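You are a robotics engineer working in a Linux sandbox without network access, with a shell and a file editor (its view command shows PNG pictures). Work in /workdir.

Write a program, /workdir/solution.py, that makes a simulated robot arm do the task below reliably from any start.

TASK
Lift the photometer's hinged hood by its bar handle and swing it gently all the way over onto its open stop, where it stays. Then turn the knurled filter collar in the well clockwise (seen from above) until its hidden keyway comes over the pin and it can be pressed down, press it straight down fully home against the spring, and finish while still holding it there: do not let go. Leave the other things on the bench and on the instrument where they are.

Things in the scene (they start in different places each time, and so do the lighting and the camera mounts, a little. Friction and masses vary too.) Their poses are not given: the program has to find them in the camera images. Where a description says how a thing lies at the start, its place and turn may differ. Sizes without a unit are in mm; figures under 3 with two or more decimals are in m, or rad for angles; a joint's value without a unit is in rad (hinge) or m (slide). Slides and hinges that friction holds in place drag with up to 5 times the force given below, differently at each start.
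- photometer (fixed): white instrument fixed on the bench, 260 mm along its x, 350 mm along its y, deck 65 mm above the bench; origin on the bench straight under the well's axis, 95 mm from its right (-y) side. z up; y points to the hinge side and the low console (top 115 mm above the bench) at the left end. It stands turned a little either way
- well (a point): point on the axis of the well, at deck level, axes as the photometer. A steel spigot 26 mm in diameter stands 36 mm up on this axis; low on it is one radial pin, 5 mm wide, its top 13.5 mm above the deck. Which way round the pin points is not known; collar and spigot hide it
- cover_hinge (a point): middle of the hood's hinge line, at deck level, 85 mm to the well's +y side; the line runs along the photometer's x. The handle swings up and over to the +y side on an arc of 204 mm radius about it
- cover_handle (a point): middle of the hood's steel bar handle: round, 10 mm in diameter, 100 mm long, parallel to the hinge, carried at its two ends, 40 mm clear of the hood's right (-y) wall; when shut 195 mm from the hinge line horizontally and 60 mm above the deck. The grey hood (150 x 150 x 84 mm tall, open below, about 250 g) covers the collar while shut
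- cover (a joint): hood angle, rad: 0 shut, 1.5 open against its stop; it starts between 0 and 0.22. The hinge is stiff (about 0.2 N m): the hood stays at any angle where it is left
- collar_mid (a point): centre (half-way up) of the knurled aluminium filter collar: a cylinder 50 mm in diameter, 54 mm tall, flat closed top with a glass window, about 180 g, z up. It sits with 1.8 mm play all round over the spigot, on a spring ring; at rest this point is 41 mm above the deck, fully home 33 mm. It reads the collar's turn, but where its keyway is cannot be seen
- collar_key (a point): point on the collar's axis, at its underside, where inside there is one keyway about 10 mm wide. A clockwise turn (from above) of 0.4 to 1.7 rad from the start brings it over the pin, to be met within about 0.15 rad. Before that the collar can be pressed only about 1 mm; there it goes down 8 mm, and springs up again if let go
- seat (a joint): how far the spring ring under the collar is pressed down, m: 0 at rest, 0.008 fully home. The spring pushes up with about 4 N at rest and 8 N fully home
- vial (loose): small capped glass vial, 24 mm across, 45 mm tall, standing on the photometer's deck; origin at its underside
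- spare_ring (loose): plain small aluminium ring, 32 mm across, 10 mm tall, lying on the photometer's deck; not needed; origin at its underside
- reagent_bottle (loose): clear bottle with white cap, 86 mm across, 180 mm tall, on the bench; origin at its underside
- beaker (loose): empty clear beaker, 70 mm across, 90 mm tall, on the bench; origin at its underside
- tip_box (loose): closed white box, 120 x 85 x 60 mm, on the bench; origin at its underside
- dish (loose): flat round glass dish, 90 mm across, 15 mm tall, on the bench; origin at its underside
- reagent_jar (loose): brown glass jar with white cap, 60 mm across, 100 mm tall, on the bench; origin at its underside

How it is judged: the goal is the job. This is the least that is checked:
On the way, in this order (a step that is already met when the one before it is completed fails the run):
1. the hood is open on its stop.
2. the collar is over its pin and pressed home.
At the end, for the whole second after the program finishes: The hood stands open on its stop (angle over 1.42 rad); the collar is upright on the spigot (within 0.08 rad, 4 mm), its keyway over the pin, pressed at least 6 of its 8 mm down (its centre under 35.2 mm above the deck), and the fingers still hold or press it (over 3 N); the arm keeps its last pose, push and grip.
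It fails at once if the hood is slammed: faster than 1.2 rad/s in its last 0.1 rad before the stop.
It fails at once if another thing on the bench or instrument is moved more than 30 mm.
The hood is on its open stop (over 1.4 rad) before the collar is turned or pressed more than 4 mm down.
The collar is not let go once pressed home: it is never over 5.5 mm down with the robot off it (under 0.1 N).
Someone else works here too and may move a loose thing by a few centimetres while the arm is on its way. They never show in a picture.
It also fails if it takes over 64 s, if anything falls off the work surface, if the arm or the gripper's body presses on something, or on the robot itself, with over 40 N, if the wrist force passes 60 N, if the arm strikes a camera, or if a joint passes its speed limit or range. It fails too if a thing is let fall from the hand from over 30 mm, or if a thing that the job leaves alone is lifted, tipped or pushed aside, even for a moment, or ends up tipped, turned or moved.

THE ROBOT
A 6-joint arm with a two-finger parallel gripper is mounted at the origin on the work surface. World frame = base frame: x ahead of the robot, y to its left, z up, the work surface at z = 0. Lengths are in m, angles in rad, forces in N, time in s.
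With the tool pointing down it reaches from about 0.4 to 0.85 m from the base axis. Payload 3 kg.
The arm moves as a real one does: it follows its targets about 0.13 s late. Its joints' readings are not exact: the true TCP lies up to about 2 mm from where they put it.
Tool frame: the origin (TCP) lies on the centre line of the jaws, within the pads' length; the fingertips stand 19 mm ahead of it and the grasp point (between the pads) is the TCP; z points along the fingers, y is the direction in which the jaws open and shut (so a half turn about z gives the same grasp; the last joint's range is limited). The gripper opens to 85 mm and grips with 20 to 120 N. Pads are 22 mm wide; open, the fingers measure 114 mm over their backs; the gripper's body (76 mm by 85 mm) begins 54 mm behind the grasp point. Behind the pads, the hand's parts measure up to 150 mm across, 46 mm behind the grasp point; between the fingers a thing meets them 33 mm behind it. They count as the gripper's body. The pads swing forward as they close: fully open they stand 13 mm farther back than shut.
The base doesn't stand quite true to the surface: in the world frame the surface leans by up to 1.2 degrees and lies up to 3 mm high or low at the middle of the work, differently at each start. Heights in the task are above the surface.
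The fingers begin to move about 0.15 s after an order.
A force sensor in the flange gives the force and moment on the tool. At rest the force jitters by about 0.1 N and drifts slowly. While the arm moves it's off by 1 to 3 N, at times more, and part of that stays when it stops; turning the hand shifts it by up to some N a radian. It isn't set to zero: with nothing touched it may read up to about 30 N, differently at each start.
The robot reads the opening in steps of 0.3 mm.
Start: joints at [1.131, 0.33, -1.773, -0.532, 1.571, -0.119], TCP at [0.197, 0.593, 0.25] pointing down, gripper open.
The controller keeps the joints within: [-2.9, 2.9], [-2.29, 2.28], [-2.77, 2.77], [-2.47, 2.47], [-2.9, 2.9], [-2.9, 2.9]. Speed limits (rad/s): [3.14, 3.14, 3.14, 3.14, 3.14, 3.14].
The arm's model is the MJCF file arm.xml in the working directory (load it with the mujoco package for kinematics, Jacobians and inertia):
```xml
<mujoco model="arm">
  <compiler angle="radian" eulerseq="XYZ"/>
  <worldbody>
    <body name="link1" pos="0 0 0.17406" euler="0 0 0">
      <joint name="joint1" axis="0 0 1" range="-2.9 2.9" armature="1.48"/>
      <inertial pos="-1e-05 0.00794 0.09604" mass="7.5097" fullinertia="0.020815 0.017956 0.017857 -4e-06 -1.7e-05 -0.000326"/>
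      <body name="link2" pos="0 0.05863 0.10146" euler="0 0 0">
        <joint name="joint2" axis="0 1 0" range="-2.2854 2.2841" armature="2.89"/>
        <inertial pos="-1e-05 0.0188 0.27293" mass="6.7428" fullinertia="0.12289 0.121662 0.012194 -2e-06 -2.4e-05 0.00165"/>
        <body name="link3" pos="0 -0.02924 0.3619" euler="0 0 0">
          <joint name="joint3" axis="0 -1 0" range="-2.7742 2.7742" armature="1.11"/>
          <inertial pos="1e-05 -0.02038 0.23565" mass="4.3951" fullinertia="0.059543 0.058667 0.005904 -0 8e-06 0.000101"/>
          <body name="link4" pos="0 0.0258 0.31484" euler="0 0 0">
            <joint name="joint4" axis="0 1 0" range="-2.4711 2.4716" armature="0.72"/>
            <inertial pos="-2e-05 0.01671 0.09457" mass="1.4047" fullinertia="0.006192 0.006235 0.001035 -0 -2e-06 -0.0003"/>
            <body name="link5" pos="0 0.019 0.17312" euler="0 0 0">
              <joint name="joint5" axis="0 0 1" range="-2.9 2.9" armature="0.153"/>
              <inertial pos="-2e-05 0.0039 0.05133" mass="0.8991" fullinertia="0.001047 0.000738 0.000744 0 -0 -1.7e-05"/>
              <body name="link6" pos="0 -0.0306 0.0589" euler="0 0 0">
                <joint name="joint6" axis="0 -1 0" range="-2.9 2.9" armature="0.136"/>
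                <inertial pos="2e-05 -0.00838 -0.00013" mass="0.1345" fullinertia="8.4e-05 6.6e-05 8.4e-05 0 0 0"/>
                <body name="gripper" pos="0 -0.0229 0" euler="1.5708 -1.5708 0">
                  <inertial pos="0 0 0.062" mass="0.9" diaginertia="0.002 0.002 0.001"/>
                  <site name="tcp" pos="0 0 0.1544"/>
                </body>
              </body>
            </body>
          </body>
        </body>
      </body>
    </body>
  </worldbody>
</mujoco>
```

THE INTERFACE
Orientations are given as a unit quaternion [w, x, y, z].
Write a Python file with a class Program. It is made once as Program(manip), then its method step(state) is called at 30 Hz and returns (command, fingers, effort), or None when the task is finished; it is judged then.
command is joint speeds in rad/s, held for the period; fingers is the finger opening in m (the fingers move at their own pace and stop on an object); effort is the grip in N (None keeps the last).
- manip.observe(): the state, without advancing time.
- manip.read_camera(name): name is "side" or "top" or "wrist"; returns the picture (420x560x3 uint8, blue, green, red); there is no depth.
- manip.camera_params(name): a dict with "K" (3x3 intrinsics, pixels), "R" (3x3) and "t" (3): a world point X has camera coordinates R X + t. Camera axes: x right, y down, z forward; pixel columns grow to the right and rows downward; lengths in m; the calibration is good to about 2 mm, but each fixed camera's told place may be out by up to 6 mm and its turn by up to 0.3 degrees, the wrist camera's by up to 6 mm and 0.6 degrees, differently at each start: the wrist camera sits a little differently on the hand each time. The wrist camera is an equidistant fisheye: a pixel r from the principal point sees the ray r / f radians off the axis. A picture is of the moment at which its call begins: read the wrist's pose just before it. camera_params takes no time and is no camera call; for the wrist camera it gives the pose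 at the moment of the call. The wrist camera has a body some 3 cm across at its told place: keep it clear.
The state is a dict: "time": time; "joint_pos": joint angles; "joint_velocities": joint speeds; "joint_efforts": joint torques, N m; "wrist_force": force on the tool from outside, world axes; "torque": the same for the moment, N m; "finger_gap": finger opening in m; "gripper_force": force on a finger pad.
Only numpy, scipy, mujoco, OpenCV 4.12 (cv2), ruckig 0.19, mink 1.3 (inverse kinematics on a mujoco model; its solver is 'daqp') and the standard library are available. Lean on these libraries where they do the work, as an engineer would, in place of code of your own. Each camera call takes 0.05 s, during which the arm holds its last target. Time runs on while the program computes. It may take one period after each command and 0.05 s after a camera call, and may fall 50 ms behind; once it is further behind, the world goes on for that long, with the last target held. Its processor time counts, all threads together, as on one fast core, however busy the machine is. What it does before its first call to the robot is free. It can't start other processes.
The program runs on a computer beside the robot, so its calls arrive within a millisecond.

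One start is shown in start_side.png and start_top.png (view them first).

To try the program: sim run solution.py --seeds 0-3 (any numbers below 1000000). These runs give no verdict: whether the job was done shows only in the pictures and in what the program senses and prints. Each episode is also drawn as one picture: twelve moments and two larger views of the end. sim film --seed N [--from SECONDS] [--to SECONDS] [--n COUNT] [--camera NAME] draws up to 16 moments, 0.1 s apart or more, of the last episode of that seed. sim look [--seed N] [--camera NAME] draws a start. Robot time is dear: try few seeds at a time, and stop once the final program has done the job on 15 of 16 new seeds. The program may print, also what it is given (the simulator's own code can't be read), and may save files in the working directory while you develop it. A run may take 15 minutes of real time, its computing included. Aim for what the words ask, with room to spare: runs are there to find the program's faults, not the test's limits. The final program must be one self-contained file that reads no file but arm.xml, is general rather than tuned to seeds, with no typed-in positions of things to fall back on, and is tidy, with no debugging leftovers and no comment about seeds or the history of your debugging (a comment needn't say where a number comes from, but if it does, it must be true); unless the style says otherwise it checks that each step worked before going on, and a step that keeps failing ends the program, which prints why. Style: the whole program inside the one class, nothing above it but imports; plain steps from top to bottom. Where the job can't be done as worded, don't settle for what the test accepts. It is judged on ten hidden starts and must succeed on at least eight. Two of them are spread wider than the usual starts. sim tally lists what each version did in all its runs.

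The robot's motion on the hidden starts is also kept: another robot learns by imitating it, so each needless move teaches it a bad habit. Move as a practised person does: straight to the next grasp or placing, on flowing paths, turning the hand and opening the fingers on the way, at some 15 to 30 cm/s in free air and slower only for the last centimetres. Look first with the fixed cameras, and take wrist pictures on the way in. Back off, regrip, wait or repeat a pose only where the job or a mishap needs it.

View /workdir/start_side.png

View /workdir/start_top.png

```bash
cd /workdir; ls -la; cat arm.xml; sim --help; nproc
```

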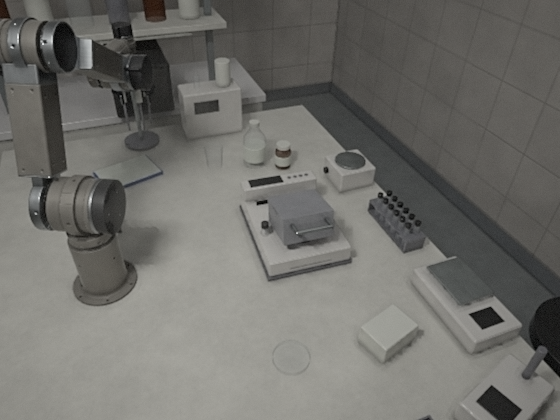

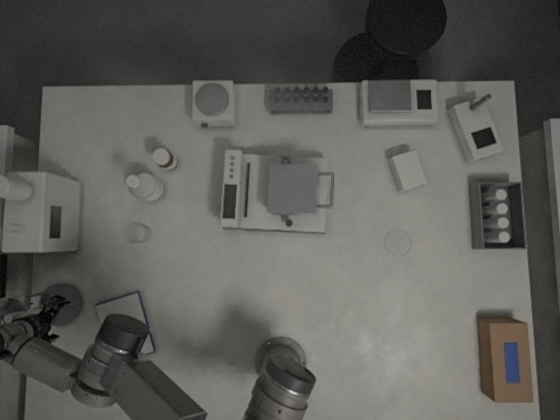

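```text
total 572
drwxr-xr-x  3 agent agent   4096 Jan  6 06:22 .
drwxr-xr-x 23 root  root    4096 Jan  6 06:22 ..
-rw-r--r--  1 agent agent   2090 Jan  1  1970 arm.xml
drwxr-xr-x  2 agent agent   4096 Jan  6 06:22 pics
-rw-r--r--  1 agent agent 285568 Jan  1  1970 start_side.png
-rw-r--r--  1 agent agent 280295 Jan  1  1970 start_top.png
<mujoco model="arm">
  <compiler angle="radian" eulerseq="XYZ"/>
  <worldbody>
    <body name="link1" pos="0 0 0.17406" euler="0 0 0">
      <joint name="joint1" axis="0 0 1" range="-2.9 2.9" armature="1.48"/>
      <inertial pos="-1e-05 0.00794 0.09604" mass="7.5097" fullinertia="0.020815 0.017956 0.017857 -4e-06 -1.7e-05 -0.000326"/>
      <body name="link2" pos="0 0.05863 0.10146" euler="0 0 0">
        <joint name="joint2" axis="0 1 0" range="-2.2854 2.2841" armature="2.89"/>
        <inertial pos="-1e-05 0.0188 0.27293" mass="6.7428" fullinertia="0.12289 0.121662 0.012194 -2e-06 -2.4e-05 0.00165"/>
        <body name="link3" pos="0 -0.02924 0.3619" euler="0 0 0">
          <joint name="joint3" axis="0 -1 0" range="-2.7742 2.7742" armature="1.11"/>
          <inertial pos="1e-05 -0.02038 0.23565" mass="4.3951" fullinertia="0.059543 0.058667 0.005904 -0 8e-06 0.000101"/>
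          <body name="link4" pos="0 0.0258 0.31484" euler="0 0 0">
            <joint name="joint4" axis="0 1 0" range="-2.4711 2.4716" armature="0.72"/>
            <inertial pos="-2e-05 0.01671 0.09457" mass="1.4047" fullinertia="0.006192 0.006235 0.001035 -0 -2e-06 -0.0003"/>
            <body name="link5" pos="0 0.019 0.17312" euler="0 0 0">
              <joint name="joint5" axis="0 0 1" range="-2.9 2.9" armature="0.153"/>
              <inertial pos="-2e-05 0.0039 0.05133" mass="0.8991" fullinertia="0.001047 0.000738 0.000744 0 -0 -1.7e-05"/>
              <body name="link6" pos="0 -0.0306 0.0589" euler="0 0 0">
                <joint name="joint6" axis="0 -1 0" range="-2.9 2.9" armature="0.136"/>
                <inertial pos="2e-05 -0.00838 -0.00013" mass="0.1345" fullinertia="8.4e-05 6.6e-05 8.4e-05 0 0 0"/>
                <body name="gripper" pos="0 -0.0229 0" euler="1.5708 -1.5708 0">
                  <inertial pos="0 0 0.062" mass="0.9" diaginertia="0.002 0.002 0.001"/>
                  <site name="tcp" pos="0 0 0.1544"/>
                </body>
              </body>
            </body>
          </body>
        </body>
      </body>
    </body>
  </worldbody>
</mujoco>usage: sim [-h] {run,look,film,tally} ...

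positional arguments:
  {run,look,film,tally}

options:
  -h, --help            show this help message and exit
4
```

```bash
cd /workdir; sim run --help; sim look --help; sim film --help; ls pics; python -c "
import cv2
for n,b in (('side',(220,150,380,290)),('top',(200,130,360,250))):
    im=cv2.imread(f'start_{n}.png'); c=im[b[1]:b[3],b[0]:b[2]]
    cv2.imwrite(f'/tmp/{n}.png',cv2.resize(c,None,fx=6,fy=6,interpolation=cv2.INTER_CUBIC))
"
```

View /tmp/side.png

View /tmp/top.png

```text
usage: sim run [-h] [--seeds SEEDS] [--film] program

positional arguments:
  program

options:
  -h, --help     show this help message and exit
  --seeds SEEDS
  --film
usage: sim look [-h] [--seed SEED] [--camera CAMERA]

options:
  -h, --help       show this help message and exit
  --seed SEED
  --camera CAMERA
usage: sim film [-h] [--seed SEED] [--from START] [--to STOP] [--n N]
                [--camera CAMERA]

options:
  -h, --help       show this help message and exit
  --seed SEED
  --from START
  --to STOP
  --n N
  --camera CAMERA
```

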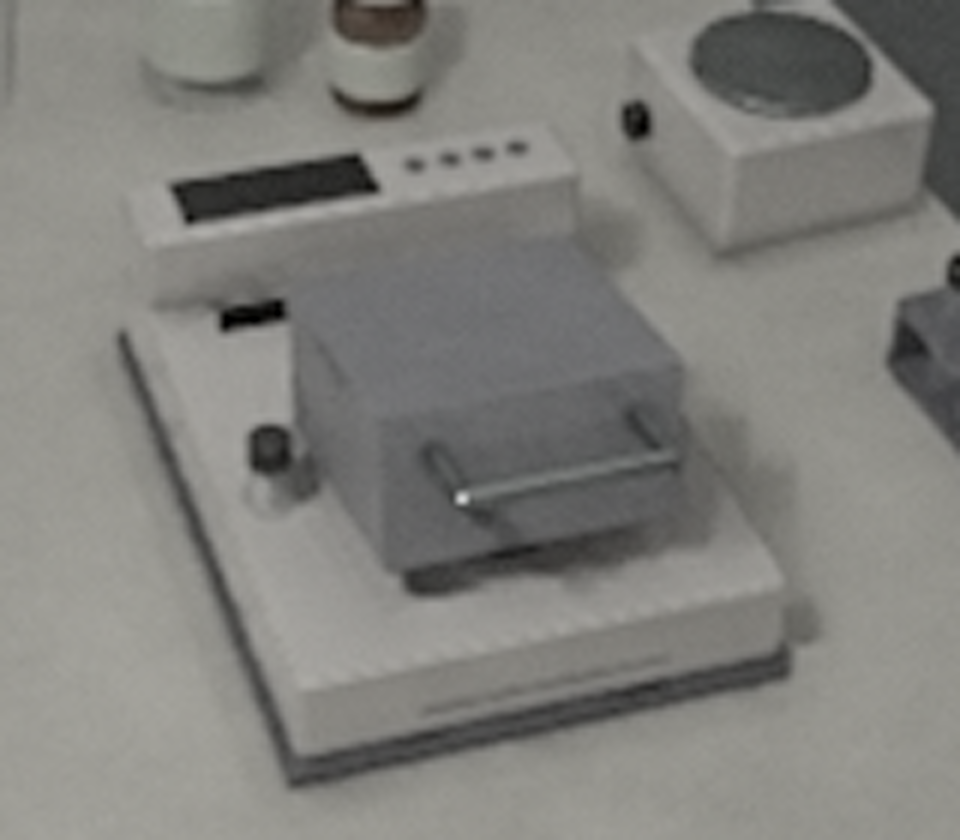

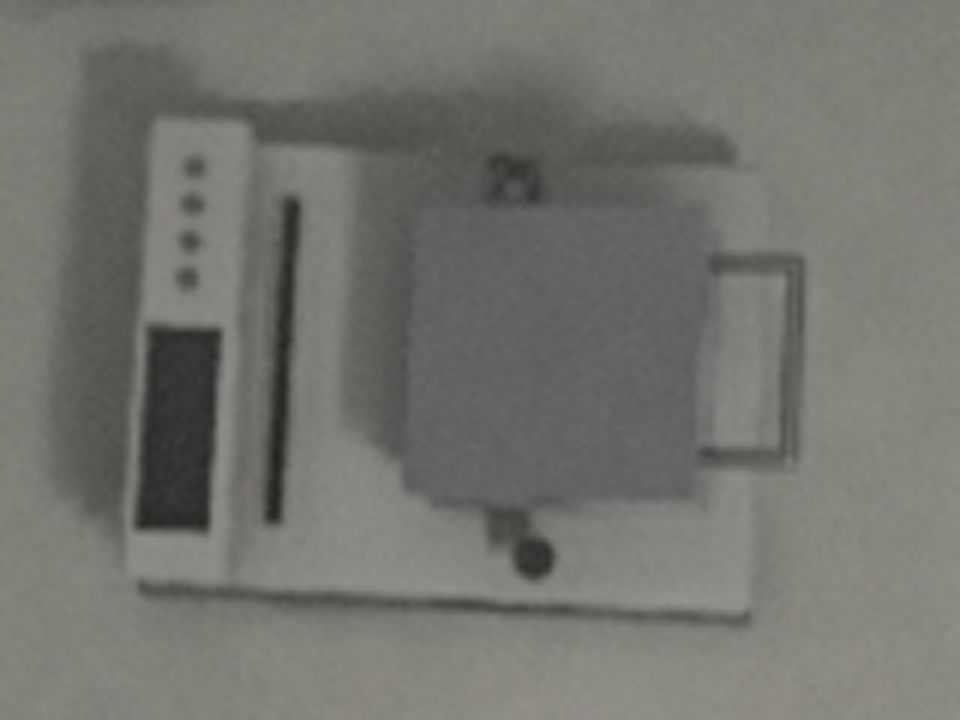

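```bash
cd /workdir; mkdir -p dev data; cat > dev/cap.py <<'E'
import numpy as np, pickle, time, os
class Program:
    def __init__(s, manip):
        s.m=manip
    def step(s, st):
        d={'st':st}
        for n in ('top','side','wrist'):
            d[n]=(s.m.camera_params(n), s.m.read_camera(n))
        k=len(os.listdir('data'))
        pickle.dump(d,open(f'data/cap_{time.time():.3f}.pkl','wb'))
        print(st); 
        for n in ('top','side','wrist'): print(n,d[n][0])
        return None
E
sim run dev/cap.py --seeds 0-1; ls data pics; sim look --seed 2; sim look --seed 2 --camera wrist; ls pics
```

```text
seed 0: ran (1.45 s)
  peaks (forces smoothed over 0.04 s; joint_speed as a share of its limit): {'wrist_N': 0.02, 'joint_speed': 0.0}
  printed:
    {'time': 0.0, 'joint_pos': array([ 1.13103482,  0.33037159, -1.77322987, -0.53166209,  1.57080124,
           -0.11906713]), 'joint_velocities': array([ 2.47388973e-04, -2.26986686e-04, -6.89530770e-04, -3.03896191e-04,
           -5.09939342e-04, -3.34348307e-05]), 'joint_efforts': array([-1.09985429e-01, -4.97548232e+01,  2.79447028e+01, -5.64643702e+00,
           -1.00773713e-02,  6.49005230e-03]), 'wrist_force': array([ 2.70007838,  4.45654511, -7.41795382]), 'torque': array([ 0.11183816, -0.15209615, -0.04913898]), 'gripper_force': 0.0, 'finger_gap': 0.085504}
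    top {'K': array([[362.52674439,   0.        , 279.69408276],
           [  0.        , 362.52674439, 204.04463986],
           [  0.        ,   0.        ,   1.        ]]), 'R': array([[ 0.01105914, -0.9998729 , -0.01148376],
           [-0.99439212, -0.00978911, -0.10530184],
           [ 0.10517604,  0.01258391, -0.994374  ]]), 't': array([8.53359661e-04, 5.39925877e-01, 1.22018006e+00])}
    side {'K': array([[449.9752889 ,   0.        , 278.00838682],
           [  0.        , 449.9752889 , 201.09657678],
           [  0.        ,   0.        ,   1.        ]]), 'R': array([[ 0.92015902, -0.39118137, -0.01686728],
           [-0.25782033, -0.57291275, -0.77801006],
           [ 0.29467957,  0.72024171, -0.62802535]]), 't': array([-0.48482118,  0.2313276 ,  1.25819866])}
    wrist {'K': array([[325.1922621 ,   0.        , 275.90445728],
           [  0.        , 325.1922621 , 210.06084551],
           [  0.        ,   0.        ,   1.        ]]), 'R': array([[ 9.48970417e-01, -3.15364914e-01, -3.45049518e-04],
           [-3.04110958e-01, -9.15394518e-01,  2.63760120e-01],
           [-8.34965440e-02, -2.50195618e-01, -9.64588244e-01]]), 't': array([-0.0009538 ,  0.56680682,  0.54320056])}
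seed 1: ran (1.45 s)
  peaks (forces smoothed over 0.04 s; joint_speed as a share of its limit): {'wrist_N': 0.02, 'joint_speed': 0.0}
  printed:
    {'time': 0.0, 'joint_pos': array([ 1.13122139,  0.33039875, -1.7732766 , -0.53169224,  1.57081208,
           -0.11898438]), 'joint_velocities': array([-2.16467962e-04,  7.11143802e-05, -5.46618453e-04, -1.52452637e-04,
            6.51963827e-04,  4.63157082e-04]), 'joint_efforts': array([-6.20351697e-01, -4.91899991e+01,  2.31059010e+01, -5.65922190e+00,
           -1.08572946e-03,  1.51744331e-02]), 'wrist_force': array([ 0.46114228, -4.77117742, -1.9269206 ]), 'torque': array([-0.03631231,  0.02559595, -0.04633938]), 'gripper_force': 0.0, 'finger_gap': 0.085504}
    top {'K': array([[362.52674439,   0.        , 279.69408276],
           [  0.        , 362.52674439, 204.04463986],
           [  0.        ,   0.        ,   1.        ]]), 'R': array([[ 0.0147113 , -0.99954017,  0.02651451],
           [-0.99558684, -0.01710082, -0.09227354],
           [ 0.09268453, -0.02504003, -0.99538062]]), 't': array([-0.01251791,  0.54220069,  1.20642503])}
    side {'K': array([[449.9752889 ,   0.        , 278.00838682],
           [  0.        , 449.9752889 , 201.09657678],
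           [  0.        ,   0.        ,   1.        ]]), 'R': array([[ 0.93319018, -0.35874635, -0.02138105],
           [-0.24360135, -0.58768517, -0.77154683],
           [ 0.26422428,  0.72520838, -0.63581313]]), 't': array([-0.477482  ,  0.23063253,  1.26627087])}
    wrist {'K': array([[325.1922621 ,   0.        , 275.90445728],
           [  0.        , 325.1922621 , 210.06084551],
           [  0.        ,   0.        ,   1.        ]]), 'R': array([[ 9.49019487e-01, -3.15217216e-01, -3.46986065e-04],
           [-3.03967796e-01, -9.15441381e-01,  2.63762502e-01],
           [-8.34601270e-02, -2.50210282e-01, -9.64587592e-01]]), 't': array([-0.00096013,  0.56680523,  0.54319598])}
2 run
data:
cap_1799216600.241.pkl
cap_1799216600.541.pkl

pics:
picture: /workdir/pics/look_1.png
picture: /workdir/pics/look_2.png
look_1.png
look_2.png
```

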